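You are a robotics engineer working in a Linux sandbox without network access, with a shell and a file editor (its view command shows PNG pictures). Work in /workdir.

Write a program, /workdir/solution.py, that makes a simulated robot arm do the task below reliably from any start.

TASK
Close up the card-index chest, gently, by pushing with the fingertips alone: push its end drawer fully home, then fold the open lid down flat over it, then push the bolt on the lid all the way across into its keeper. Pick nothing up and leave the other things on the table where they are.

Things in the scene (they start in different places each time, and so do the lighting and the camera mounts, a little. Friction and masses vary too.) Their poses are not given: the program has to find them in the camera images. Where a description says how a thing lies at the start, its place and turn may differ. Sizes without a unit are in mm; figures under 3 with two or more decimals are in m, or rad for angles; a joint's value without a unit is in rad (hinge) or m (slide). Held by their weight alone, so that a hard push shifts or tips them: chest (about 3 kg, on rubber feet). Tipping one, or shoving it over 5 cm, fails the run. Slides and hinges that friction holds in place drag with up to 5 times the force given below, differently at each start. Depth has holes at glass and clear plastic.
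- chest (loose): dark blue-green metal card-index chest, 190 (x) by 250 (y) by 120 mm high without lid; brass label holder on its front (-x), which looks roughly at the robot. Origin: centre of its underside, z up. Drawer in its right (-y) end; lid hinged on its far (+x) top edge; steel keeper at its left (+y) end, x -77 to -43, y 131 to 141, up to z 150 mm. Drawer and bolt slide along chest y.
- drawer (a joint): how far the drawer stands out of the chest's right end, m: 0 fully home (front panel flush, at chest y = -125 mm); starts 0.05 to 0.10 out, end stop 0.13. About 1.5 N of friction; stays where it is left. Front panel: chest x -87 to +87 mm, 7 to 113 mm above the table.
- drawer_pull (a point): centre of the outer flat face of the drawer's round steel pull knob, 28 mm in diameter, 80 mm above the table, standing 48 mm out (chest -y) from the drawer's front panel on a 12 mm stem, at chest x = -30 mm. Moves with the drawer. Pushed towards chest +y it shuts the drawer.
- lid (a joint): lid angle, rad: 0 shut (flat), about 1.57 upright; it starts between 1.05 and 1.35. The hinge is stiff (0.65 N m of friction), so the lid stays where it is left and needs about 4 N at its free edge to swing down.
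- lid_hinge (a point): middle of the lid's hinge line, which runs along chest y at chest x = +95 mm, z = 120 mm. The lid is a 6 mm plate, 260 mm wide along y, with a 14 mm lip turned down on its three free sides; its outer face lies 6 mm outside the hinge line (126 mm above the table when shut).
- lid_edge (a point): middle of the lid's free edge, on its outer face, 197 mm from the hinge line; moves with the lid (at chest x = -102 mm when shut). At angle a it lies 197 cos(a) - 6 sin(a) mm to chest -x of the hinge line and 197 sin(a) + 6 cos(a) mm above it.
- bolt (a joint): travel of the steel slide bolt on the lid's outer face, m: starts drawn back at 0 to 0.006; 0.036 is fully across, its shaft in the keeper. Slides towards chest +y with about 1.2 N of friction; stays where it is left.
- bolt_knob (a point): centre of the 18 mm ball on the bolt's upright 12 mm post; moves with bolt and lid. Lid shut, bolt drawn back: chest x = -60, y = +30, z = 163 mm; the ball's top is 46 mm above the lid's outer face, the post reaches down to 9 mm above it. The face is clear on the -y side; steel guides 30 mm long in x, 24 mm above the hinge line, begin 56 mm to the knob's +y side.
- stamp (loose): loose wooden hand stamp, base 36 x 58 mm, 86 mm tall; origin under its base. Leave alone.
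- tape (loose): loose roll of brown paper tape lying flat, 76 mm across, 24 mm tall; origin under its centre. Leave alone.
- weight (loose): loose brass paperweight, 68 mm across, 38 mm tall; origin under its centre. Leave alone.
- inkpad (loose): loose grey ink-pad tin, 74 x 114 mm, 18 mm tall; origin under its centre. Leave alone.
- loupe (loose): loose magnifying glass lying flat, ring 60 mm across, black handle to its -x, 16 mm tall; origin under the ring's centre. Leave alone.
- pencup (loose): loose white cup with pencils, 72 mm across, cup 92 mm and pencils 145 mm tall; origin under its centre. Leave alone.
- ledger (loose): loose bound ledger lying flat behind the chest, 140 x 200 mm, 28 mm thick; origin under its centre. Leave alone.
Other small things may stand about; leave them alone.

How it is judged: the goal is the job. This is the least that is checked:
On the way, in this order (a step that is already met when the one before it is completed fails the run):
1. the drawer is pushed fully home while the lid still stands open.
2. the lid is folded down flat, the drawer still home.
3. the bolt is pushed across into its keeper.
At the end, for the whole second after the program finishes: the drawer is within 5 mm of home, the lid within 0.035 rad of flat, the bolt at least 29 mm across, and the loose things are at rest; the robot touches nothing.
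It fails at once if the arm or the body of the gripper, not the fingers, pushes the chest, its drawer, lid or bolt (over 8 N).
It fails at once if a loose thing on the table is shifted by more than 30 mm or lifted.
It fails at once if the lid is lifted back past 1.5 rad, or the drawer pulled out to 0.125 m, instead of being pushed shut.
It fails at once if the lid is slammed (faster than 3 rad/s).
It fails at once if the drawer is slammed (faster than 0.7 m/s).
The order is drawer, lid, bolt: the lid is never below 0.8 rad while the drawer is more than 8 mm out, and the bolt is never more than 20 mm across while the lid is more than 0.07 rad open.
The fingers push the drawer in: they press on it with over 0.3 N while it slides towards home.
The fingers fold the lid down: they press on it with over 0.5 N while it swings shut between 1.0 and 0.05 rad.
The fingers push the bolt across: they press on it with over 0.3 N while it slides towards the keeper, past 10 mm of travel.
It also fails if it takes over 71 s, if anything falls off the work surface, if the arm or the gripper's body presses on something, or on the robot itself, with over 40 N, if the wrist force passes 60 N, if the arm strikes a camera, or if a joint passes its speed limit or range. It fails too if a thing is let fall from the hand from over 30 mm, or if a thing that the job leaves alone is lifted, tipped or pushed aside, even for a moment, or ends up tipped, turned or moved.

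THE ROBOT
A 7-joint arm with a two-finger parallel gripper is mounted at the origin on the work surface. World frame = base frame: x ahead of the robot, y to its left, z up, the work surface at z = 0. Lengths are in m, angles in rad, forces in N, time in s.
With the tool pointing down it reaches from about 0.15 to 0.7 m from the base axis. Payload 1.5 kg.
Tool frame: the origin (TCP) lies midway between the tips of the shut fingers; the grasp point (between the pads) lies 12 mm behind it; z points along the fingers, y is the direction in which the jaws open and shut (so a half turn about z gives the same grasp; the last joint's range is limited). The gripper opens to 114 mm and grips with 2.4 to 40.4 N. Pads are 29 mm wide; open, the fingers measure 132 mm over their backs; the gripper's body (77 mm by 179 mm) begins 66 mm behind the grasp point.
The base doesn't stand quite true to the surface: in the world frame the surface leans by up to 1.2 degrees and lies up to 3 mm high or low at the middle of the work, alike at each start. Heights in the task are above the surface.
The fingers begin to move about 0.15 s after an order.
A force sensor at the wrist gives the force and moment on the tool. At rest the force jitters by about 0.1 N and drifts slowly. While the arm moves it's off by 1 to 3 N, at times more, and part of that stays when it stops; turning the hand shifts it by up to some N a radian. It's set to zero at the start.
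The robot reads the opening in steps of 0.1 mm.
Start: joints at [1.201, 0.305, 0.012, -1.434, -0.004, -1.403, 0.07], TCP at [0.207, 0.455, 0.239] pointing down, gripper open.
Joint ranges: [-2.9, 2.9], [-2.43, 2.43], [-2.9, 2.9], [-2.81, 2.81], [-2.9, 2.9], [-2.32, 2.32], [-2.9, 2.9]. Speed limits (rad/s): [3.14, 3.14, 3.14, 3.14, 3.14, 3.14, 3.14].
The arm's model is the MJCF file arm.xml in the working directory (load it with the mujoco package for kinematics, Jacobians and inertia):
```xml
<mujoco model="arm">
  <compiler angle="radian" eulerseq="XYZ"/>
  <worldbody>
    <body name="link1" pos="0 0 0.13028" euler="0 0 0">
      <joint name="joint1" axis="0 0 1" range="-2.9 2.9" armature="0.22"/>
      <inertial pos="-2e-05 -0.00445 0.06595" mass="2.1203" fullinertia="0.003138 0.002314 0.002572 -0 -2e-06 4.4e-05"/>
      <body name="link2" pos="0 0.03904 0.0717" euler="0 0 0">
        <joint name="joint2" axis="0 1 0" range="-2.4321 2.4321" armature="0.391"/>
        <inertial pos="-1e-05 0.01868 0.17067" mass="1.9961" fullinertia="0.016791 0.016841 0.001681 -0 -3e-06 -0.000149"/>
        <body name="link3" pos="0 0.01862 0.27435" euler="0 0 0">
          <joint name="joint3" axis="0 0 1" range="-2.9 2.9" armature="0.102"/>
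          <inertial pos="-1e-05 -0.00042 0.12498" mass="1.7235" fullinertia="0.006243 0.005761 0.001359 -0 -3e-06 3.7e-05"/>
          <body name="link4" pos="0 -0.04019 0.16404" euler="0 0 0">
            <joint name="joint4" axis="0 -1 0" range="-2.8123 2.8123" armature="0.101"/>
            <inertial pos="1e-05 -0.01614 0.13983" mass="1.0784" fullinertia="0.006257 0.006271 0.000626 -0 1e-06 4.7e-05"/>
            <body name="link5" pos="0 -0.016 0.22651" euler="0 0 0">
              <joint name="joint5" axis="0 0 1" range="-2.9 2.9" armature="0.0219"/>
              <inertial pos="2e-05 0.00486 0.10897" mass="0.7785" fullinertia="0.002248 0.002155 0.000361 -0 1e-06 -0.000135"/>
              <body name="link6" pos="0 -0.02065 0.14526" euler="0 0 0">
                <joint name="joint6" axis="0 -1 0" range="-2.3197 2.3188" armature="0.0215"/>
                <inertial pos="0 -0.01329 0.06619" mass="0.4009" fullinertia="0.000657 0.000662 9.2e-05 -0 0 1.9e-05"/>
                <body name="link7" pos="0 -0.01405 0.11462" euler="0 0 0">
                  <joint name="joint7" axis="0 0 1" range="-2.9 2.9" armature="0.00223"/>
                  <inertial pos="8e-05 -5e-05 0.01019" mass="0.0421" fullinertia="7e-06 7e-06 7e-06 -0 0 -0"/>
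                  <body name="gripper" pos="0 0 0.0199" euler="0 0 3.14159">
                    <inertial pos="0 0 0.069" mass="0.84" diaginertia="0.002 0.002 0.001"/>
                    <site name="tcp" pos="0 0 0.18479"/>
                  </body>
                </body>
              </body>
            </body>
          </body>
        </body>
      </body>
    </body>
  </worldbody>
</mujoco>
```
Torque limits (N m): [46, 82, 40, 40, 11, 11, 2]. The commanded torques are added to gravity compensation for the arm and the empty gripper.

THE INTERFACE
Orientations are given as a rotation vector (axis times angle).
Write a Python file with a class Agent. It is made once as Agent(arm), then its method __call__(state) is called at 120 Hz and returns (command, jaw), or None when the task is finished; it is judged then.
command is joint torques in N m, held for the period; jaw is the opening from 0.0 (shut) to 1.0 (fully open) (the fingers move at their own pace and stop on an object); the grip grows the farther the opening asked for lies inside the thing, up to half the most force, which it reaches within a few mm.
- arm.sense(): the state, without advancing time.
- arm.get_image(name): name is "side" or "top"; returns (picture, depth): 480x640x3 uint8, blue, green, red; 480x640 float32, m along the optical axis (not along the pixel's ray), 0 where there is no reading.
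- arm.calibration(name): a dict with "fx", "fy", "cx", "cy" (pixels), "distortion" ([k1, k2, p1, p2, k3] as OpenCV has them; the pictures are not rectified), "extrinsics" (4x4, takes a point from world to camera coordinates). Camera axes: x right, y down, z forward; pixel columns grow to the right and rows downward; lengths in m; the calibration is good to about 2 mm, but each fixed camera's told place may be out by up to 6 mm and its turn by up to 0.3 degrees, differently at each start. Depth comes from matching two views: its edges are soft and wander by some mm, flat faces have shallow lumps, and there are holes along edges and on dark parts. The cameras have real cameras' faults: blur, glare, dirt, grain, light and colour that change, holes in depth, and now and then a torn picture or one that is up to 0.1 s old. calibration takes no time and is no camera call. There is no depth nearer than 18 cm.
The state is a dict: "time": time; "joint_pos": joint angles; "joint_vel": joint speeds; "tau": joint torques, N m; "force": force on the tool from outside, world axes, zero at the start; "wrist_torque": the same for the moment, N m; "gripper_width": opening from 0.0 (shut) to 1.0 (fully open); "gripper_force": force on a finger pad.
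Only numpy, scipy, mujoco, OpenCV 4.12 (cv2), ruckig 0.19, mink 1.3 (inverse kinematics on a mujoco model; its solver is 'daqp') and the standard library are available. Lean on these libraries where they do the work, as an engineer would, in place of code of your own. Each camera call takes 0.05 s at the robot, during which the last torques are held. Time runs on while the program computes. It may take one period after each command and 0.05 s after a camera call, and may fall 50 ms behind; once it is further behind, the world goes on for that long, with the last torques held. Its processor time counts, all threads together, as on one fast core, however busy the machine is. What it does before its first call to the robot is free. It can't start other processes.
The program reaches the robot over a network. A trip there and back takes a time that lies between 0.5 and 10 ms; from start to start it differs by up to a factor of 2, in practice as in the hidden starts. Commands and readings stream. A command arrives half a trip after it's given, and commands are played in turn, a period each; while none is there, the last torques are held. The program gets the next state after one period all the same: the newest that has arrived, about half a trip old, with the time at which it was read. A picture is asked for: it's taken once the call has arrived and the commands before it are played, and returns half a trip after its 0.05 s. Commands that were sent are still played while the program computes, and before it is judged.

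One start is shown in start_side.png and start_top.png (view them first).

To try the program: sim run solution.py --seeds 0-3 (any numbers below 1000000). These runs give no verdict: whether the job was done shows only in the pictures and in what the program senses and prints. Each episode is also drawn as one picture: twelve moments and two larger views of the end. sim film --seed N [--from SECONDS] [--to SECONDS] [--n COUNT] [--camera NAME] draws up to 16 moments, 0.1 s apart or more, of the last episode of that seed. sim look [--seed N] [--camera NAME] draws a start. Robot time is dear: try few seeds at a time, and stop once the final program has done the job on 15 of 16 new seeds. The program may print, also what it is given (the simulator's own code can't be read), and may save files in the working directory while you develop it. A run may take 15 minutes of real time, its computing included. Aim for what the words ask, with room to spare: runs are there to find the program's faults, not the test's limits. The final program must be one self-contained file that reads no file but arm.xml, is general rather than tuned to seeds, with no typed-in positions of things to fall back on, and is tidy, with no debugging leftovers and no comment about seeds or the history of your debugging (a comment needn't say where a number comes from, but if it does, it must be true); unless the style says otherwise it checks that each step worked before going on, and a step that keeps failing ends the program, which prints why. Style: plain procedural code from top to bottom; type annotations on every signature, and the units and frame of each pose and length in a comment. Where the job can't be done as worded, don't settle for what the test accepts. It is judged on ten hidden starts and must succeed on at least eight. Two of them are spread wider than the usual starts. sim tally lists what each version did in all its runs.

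View /workdir/start_side.png

View /workdir/start_top.png

```bash
cd /workdir; ls -la; cat arm.xml | head -5; sim --help; nproc; python -V
```

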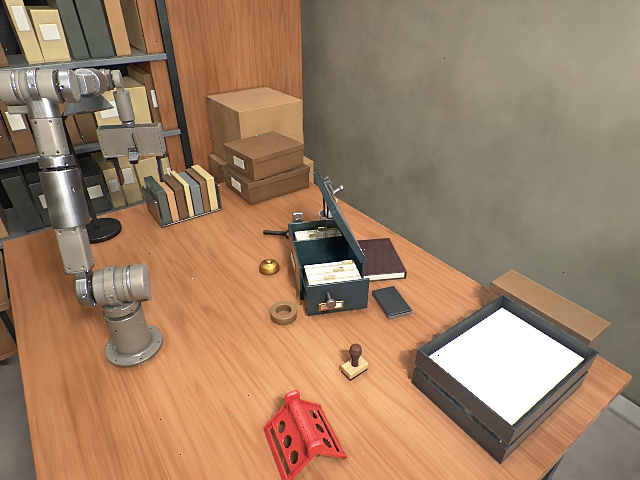

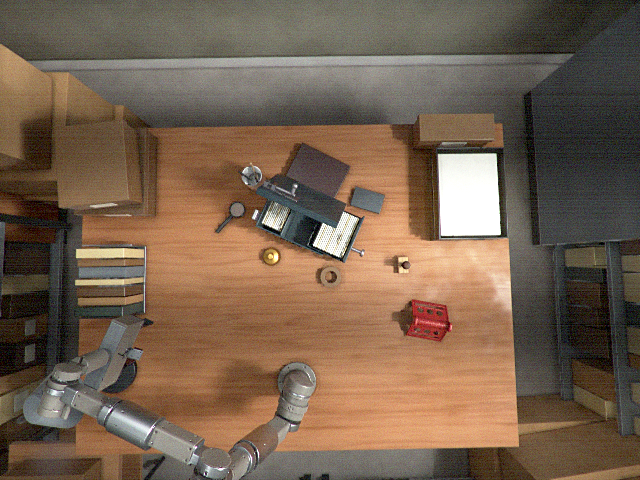

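```text
total 1092
drwxr-xr-x  3 agent agent   4096 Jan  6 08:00 .
drwxr-xr-x 23 root  root    4096 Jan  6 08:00 ..
-rw-r--r--  1 agent agent   2403 Jan  1  1970 arm.xml
drwxr-xr-x  2 agent agent   4096 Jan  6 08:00 pics
-rw-r--r--  1 agent agent 451630 Jan  1  1970 start_side.png
-rw-r--r--  1 agent agent 646618 Jan  1  1970 start_top.png
<mujoco model="arm">
  <compiler angle="radian" eulerseq="XYZ"/>
  <worldbody>
    <body name="link1" pos="0 0 0.13028" euler="0 0 0">
      <joint name="joint1" axis="0 0 1" range="-2.9 2.9" armature="0.22"/>
usage: sim [-h] {run,look,film,tally} ...

positional arguments:
  {run,look,film,tally}

options:
  -h, --help            show this help message and exit
4
Python 3.13.15
```

```bash
cd /workdir; sim run --help; sim look --help; sim film --help; ls pics; mkdir -p data
cat > cap.py <<'E'
import numpy as np, pickle, time, os
class Agent:
    def __init__(s, arm):
        s.arm=arm; s.n=0
    def __call__(s, st):
        d={'st':st}
        for c in ('side','top'):
            d[c]=[s.arm.get_image(c) for _ in range(3)]
            d[c+'_cal']=s.arm.calibration(c)
        d['st2']=s.arm.sense()
        fn='data/cap_%d.pkl'%(time.time()*1000)
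        pickle.dump(d,open(fn,'wb'))
        print(fn, st, d['st2'], d['side_cal'], d['top_cal'])
        return None
E
sim run cap.py --seeds 0-1; ls data pics
```

```text
usage: sim run [-h] [--seeds SEEDS] [--film] program

positional arguments:
  program

options:
  -h, --help     show this help message and exit
  --seeds SEEDS
  --film
usage: sim look [-h] [--seed SEED] [--camera CAMERA]

options:
  -h, --help       show this help message and exit
  --seed SEED
  --camera CAMERA
usage: sim film [-h] [--seed SEED] [--from START] [--to STOP] [--n N]
                [--camera CAMERA]

options:
  -h, --help       show this help message and exit
  --seed SEED
  --from START
  --to STOP
  --n N
  --camera CAMERA
seed 0: ran (1.64 s)
  peaks (forces smoothed over 0.04 s; joint_speed as a share of its limit): {'wrist_N': 1.36, 'joint_speed': 0.05}
  printed:
    data/cap_1799222467046.pkl {'time': 0.0, 'joint_pos': array([ 1.20325374e+00,  3.09154333e-01,  1.47488792e-02, -1.43856109e+00,
            5.34457452e-04, -1.39995819e+00,  6.93897020e-02]), 'joint_vel': array([-2.20526838e-03, -9.17695259e-04, -1.81940020e-03, -4.61485792e-05,
            1.12074797e-03,  3.36331372e-03,  3.32861414e-04]), 'tau': array([-1.84344009e-01, -1.52791741e+01, -6.96705046e-01,  8.27480221e+00,
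           -3.46714463e-01, -2.50828391e-02,  3.54591815e-03]), 'force': array([0., 0., 0.]), 'wrist_torque': array([-0.00293435, -0.00189805, -0.00441373]), 'gripper_force': 0.0, 'gripper_width': 1.0004726890756301} {'time': 0.3417, 'joint_pos': array([ 1.20297844e+00,  3.09506677e-01,  1.45440161e-02, -1.43885339e+00,
            1.32135043e-03, -1.39996231e+00,  6.88914172e-02]), 'joint_vel': array([ 1.54395174e-04,  1.07620589e-03, -6.31306228e-05,  2.19238980e-03,
            6.89885496e-04, -9.29780835e-04, -1.03411709e-03]), 'tau': array([-1.54856617e-01, -1.58114234e+01, -7.03976134e-01,  8.59062064e+00,
           -4.00029663e-01, -2.81369696e-02, -1.73550443e-03]), 'force': array([-0.88940388,  0.47174265, -0.94640674]), 'wrist_torque': array([ 0.02326484,  0.07643925, -0.00103378]), 'gripper_force': 0.0, 'gripper_width': 1.0004726890756301} {'fx': 415.0733333333333, 'fy': 415.0733333333333, 'cx': 319.5, 'cy': 239.5, 'distortion': array([-0.,  0.,  0.,  0.,  0.]), 'extrinsics': array([[ 0.81609104, -0.57792114, -0.00160315, -0.49171806],
           [-0.29866231, -0.41936739, -0.85728165,  0.27451699],
           [ 0.49476888,  0.70009867, -0.51484523,  1.07929609],
           [ 0.        ,  0.        ,  0.        ,  1.        ]])} {'fx': 366.35, 'fy': 366.46, 'cx': 321.98, 'cy': 233.03, 'distortion': array([-0.0326 ,  0.03686, -0.00016, -0.00024, -0.01284]), 'extrinsics': array([[-7.34917345e-03, -9.99972290e-01, -1.18695492e-03,
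            -1.05041350e-01],
           [-9.97970325e-01,  7.40953504e-03, -6.32481494e-02,
             5.35765559e-01],
           [ 6.32551916e-02,  7.19724168e-04, -9.97997126e-01,
             1.29962447e+00],
           [ 0.00000000e+00,  0.00000000e+00,  0.00000000e+00,
             1.00000000e+00]])}
seed 1: ran (1.63 s)
  peaks (forces smoothed over 0.04 s; joint_speed as a share of its limit): {'wrist_N': 1.36, 'joint_speed': 0.05}
  printed:
    data/cap_1799222467794.pkl {'time': 0.0, 'joint_pos': array([ 1.20325515e+00,  3.09155624e-01,  1.47469148e-02, -1.43856249e+00,
            5.34855360e-04, -1.39995446e+00,  6.93869178e-02]), 'joint_vel': array([-0.00188548, -0.00010554,  0.00235292,  0.00184573,  0.00139526,
            0.00170334,  0.00095939]), 'tau': array([-1.83824061e-01, -1.52753052e+01, -6.94845122e-01,  8.27940771e+00,
           -3.43268091e-01, -2.35969082e-02,  3.48534149e-03]), 'force': array([0., 0., 0.]), 'wrist_torque': array([ 0.00435552, -0.00996522,  0.00294831]), 'gripper_force': 0.0, 'gripper_width': 1.0004726890756301} {'time': 0.3333, 'joint_pos': array([ 1.20292027e+00,  3.09430988e-01,  1.45194322e-02, -1.43877843e+00,
            1.24535310e-03, -1.39988361e+00,  6.88278609e-02]), 'joint_vel': array([-0.00071847, -0.00117679, -0.00217527,  0.0020879 , -0.00012427,
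           -0.00071677,  0.00250704]), 'tau': array([-1.53254460e-01, -1.58098020e+01, -6.95260679e-01,  8.59447526e+00,
           -4.05899696e-01, -3.06278575e-02,  1.66578196e-03]), 'force': array([-0.69462691,  0.0418036 , -0.65182831]), 'wrist_torque': array([ 0.04997815,  0.07702449, -0.01715751]), 'gripper_force': 0.0, 'gripper_width': 1.0004726890756301} {'fx': 415.0733333333333, 'fy': 415.0733333333333, 'cx': 319.5, 'cy': 239.5, 'distortion': array([-0.,  0.,  0.,  0.,  0.]), 'extrinsics': array([[ 0.80489081, -0.59254519, -0.0322643 , -0.47240659],
           [-0.33402863, -0.40745191, -0.84994578,  0.29595951],
           [ 0.49048513,  0.69489074, -0.52588135,  1.08081934],
           [ 0.        ,  0.        ,  0.        ,  1.        ]])} {'fx': 366.35, 'fy': 366.46, 'cx': 321.98, 'cy': 233.03, 'distortion': array([-0.0326 ,  0.03686, -0.00016, -0.00024, -0.01284]), 'extrinsics': array([[-0.02017279, -0.99978097, -0.00557409, -0.08312152],
           [-0.99712011,  0.02052614, -0.07300802,  0.53388165],
           [ 0.07310644,  0.00408526, -0.99731578,  1.31705521],
           [ 0.        ,  0.        ,  0.        ,  1.        ]])}
2 run
data:
cap_1799222467046.pkl
cap_1799222467794.pkl

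pics:
```

```bash
cd /workdir; sed -i 's/print(fn.*/print(fn)/' cap.py; sim run cap.py --seeds 2-11 | grep data; ls -R . | head -50; python -c "import matplotlib; print(matplotlib.__version__)"
cat > v.py <<'E'
import pickle,glob,cv2,numpy as np
fs=sorted(glob.glob('data/cap*'))
for c in ('top','side'):
    ims=[]
    for f in fs:
        d=pickle.load(open(f,'rb')); im=d[c][0][0]
        ims.append(cv2.resize(im[110:330,190:450] if c=='top' else im[140:360,200:460],None,fx=1.8,fy=1.8,interpolation=cv2.INTER_CUBIC))
    cv2.imwrite(f'm_{c}.png',np.vstack([np.hstack(ims[i:i+4]) for i in (0,4,8)]))
E
python v.py
```

View /workdir/m_top.png

View /workdir/m_side.png

```text
    data/cap_1799222488857.pkl
    data/cap_1799222488762.pkl
    data/cap_1799222488753.pkl
    data/cap_1799222489049.pkl
    data/cap_1799222500549.pkl
    data/cap_1799222501850.pkl
    data/cap_1799222501574.pkl
    data/cap_1799222501590.pkl
    data/cap_1799222511928.pkl
    data/cap_1799222512872.pkl
.:
arm.xml
cap.py
data
pics
start_side.png
start_top.png

./data:
cap_1799222467046.pkl
cap_1799222467794.pkl
cap_1799222488753.pkl
cap_1799222488762.pkl
cap_1799222488857.pkl
cap_1799222489049.pkl
cap_1799222500549.pkl
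cap_1799222501574.pkl
cap_1799222501590.pkl
cap_1799222501850.pkl
cap_1799222511928.pkl
cap_1799222512872.pkl

./pics:
Traceback (most recent call last):
  File "<string>", line 1, in <module>
    import matplotlib; print(matplotlib.__version__)
    ^^^^^^^^^^^^^^^^^
ModuleNotFoundError: No module named 'matplotlib'
```

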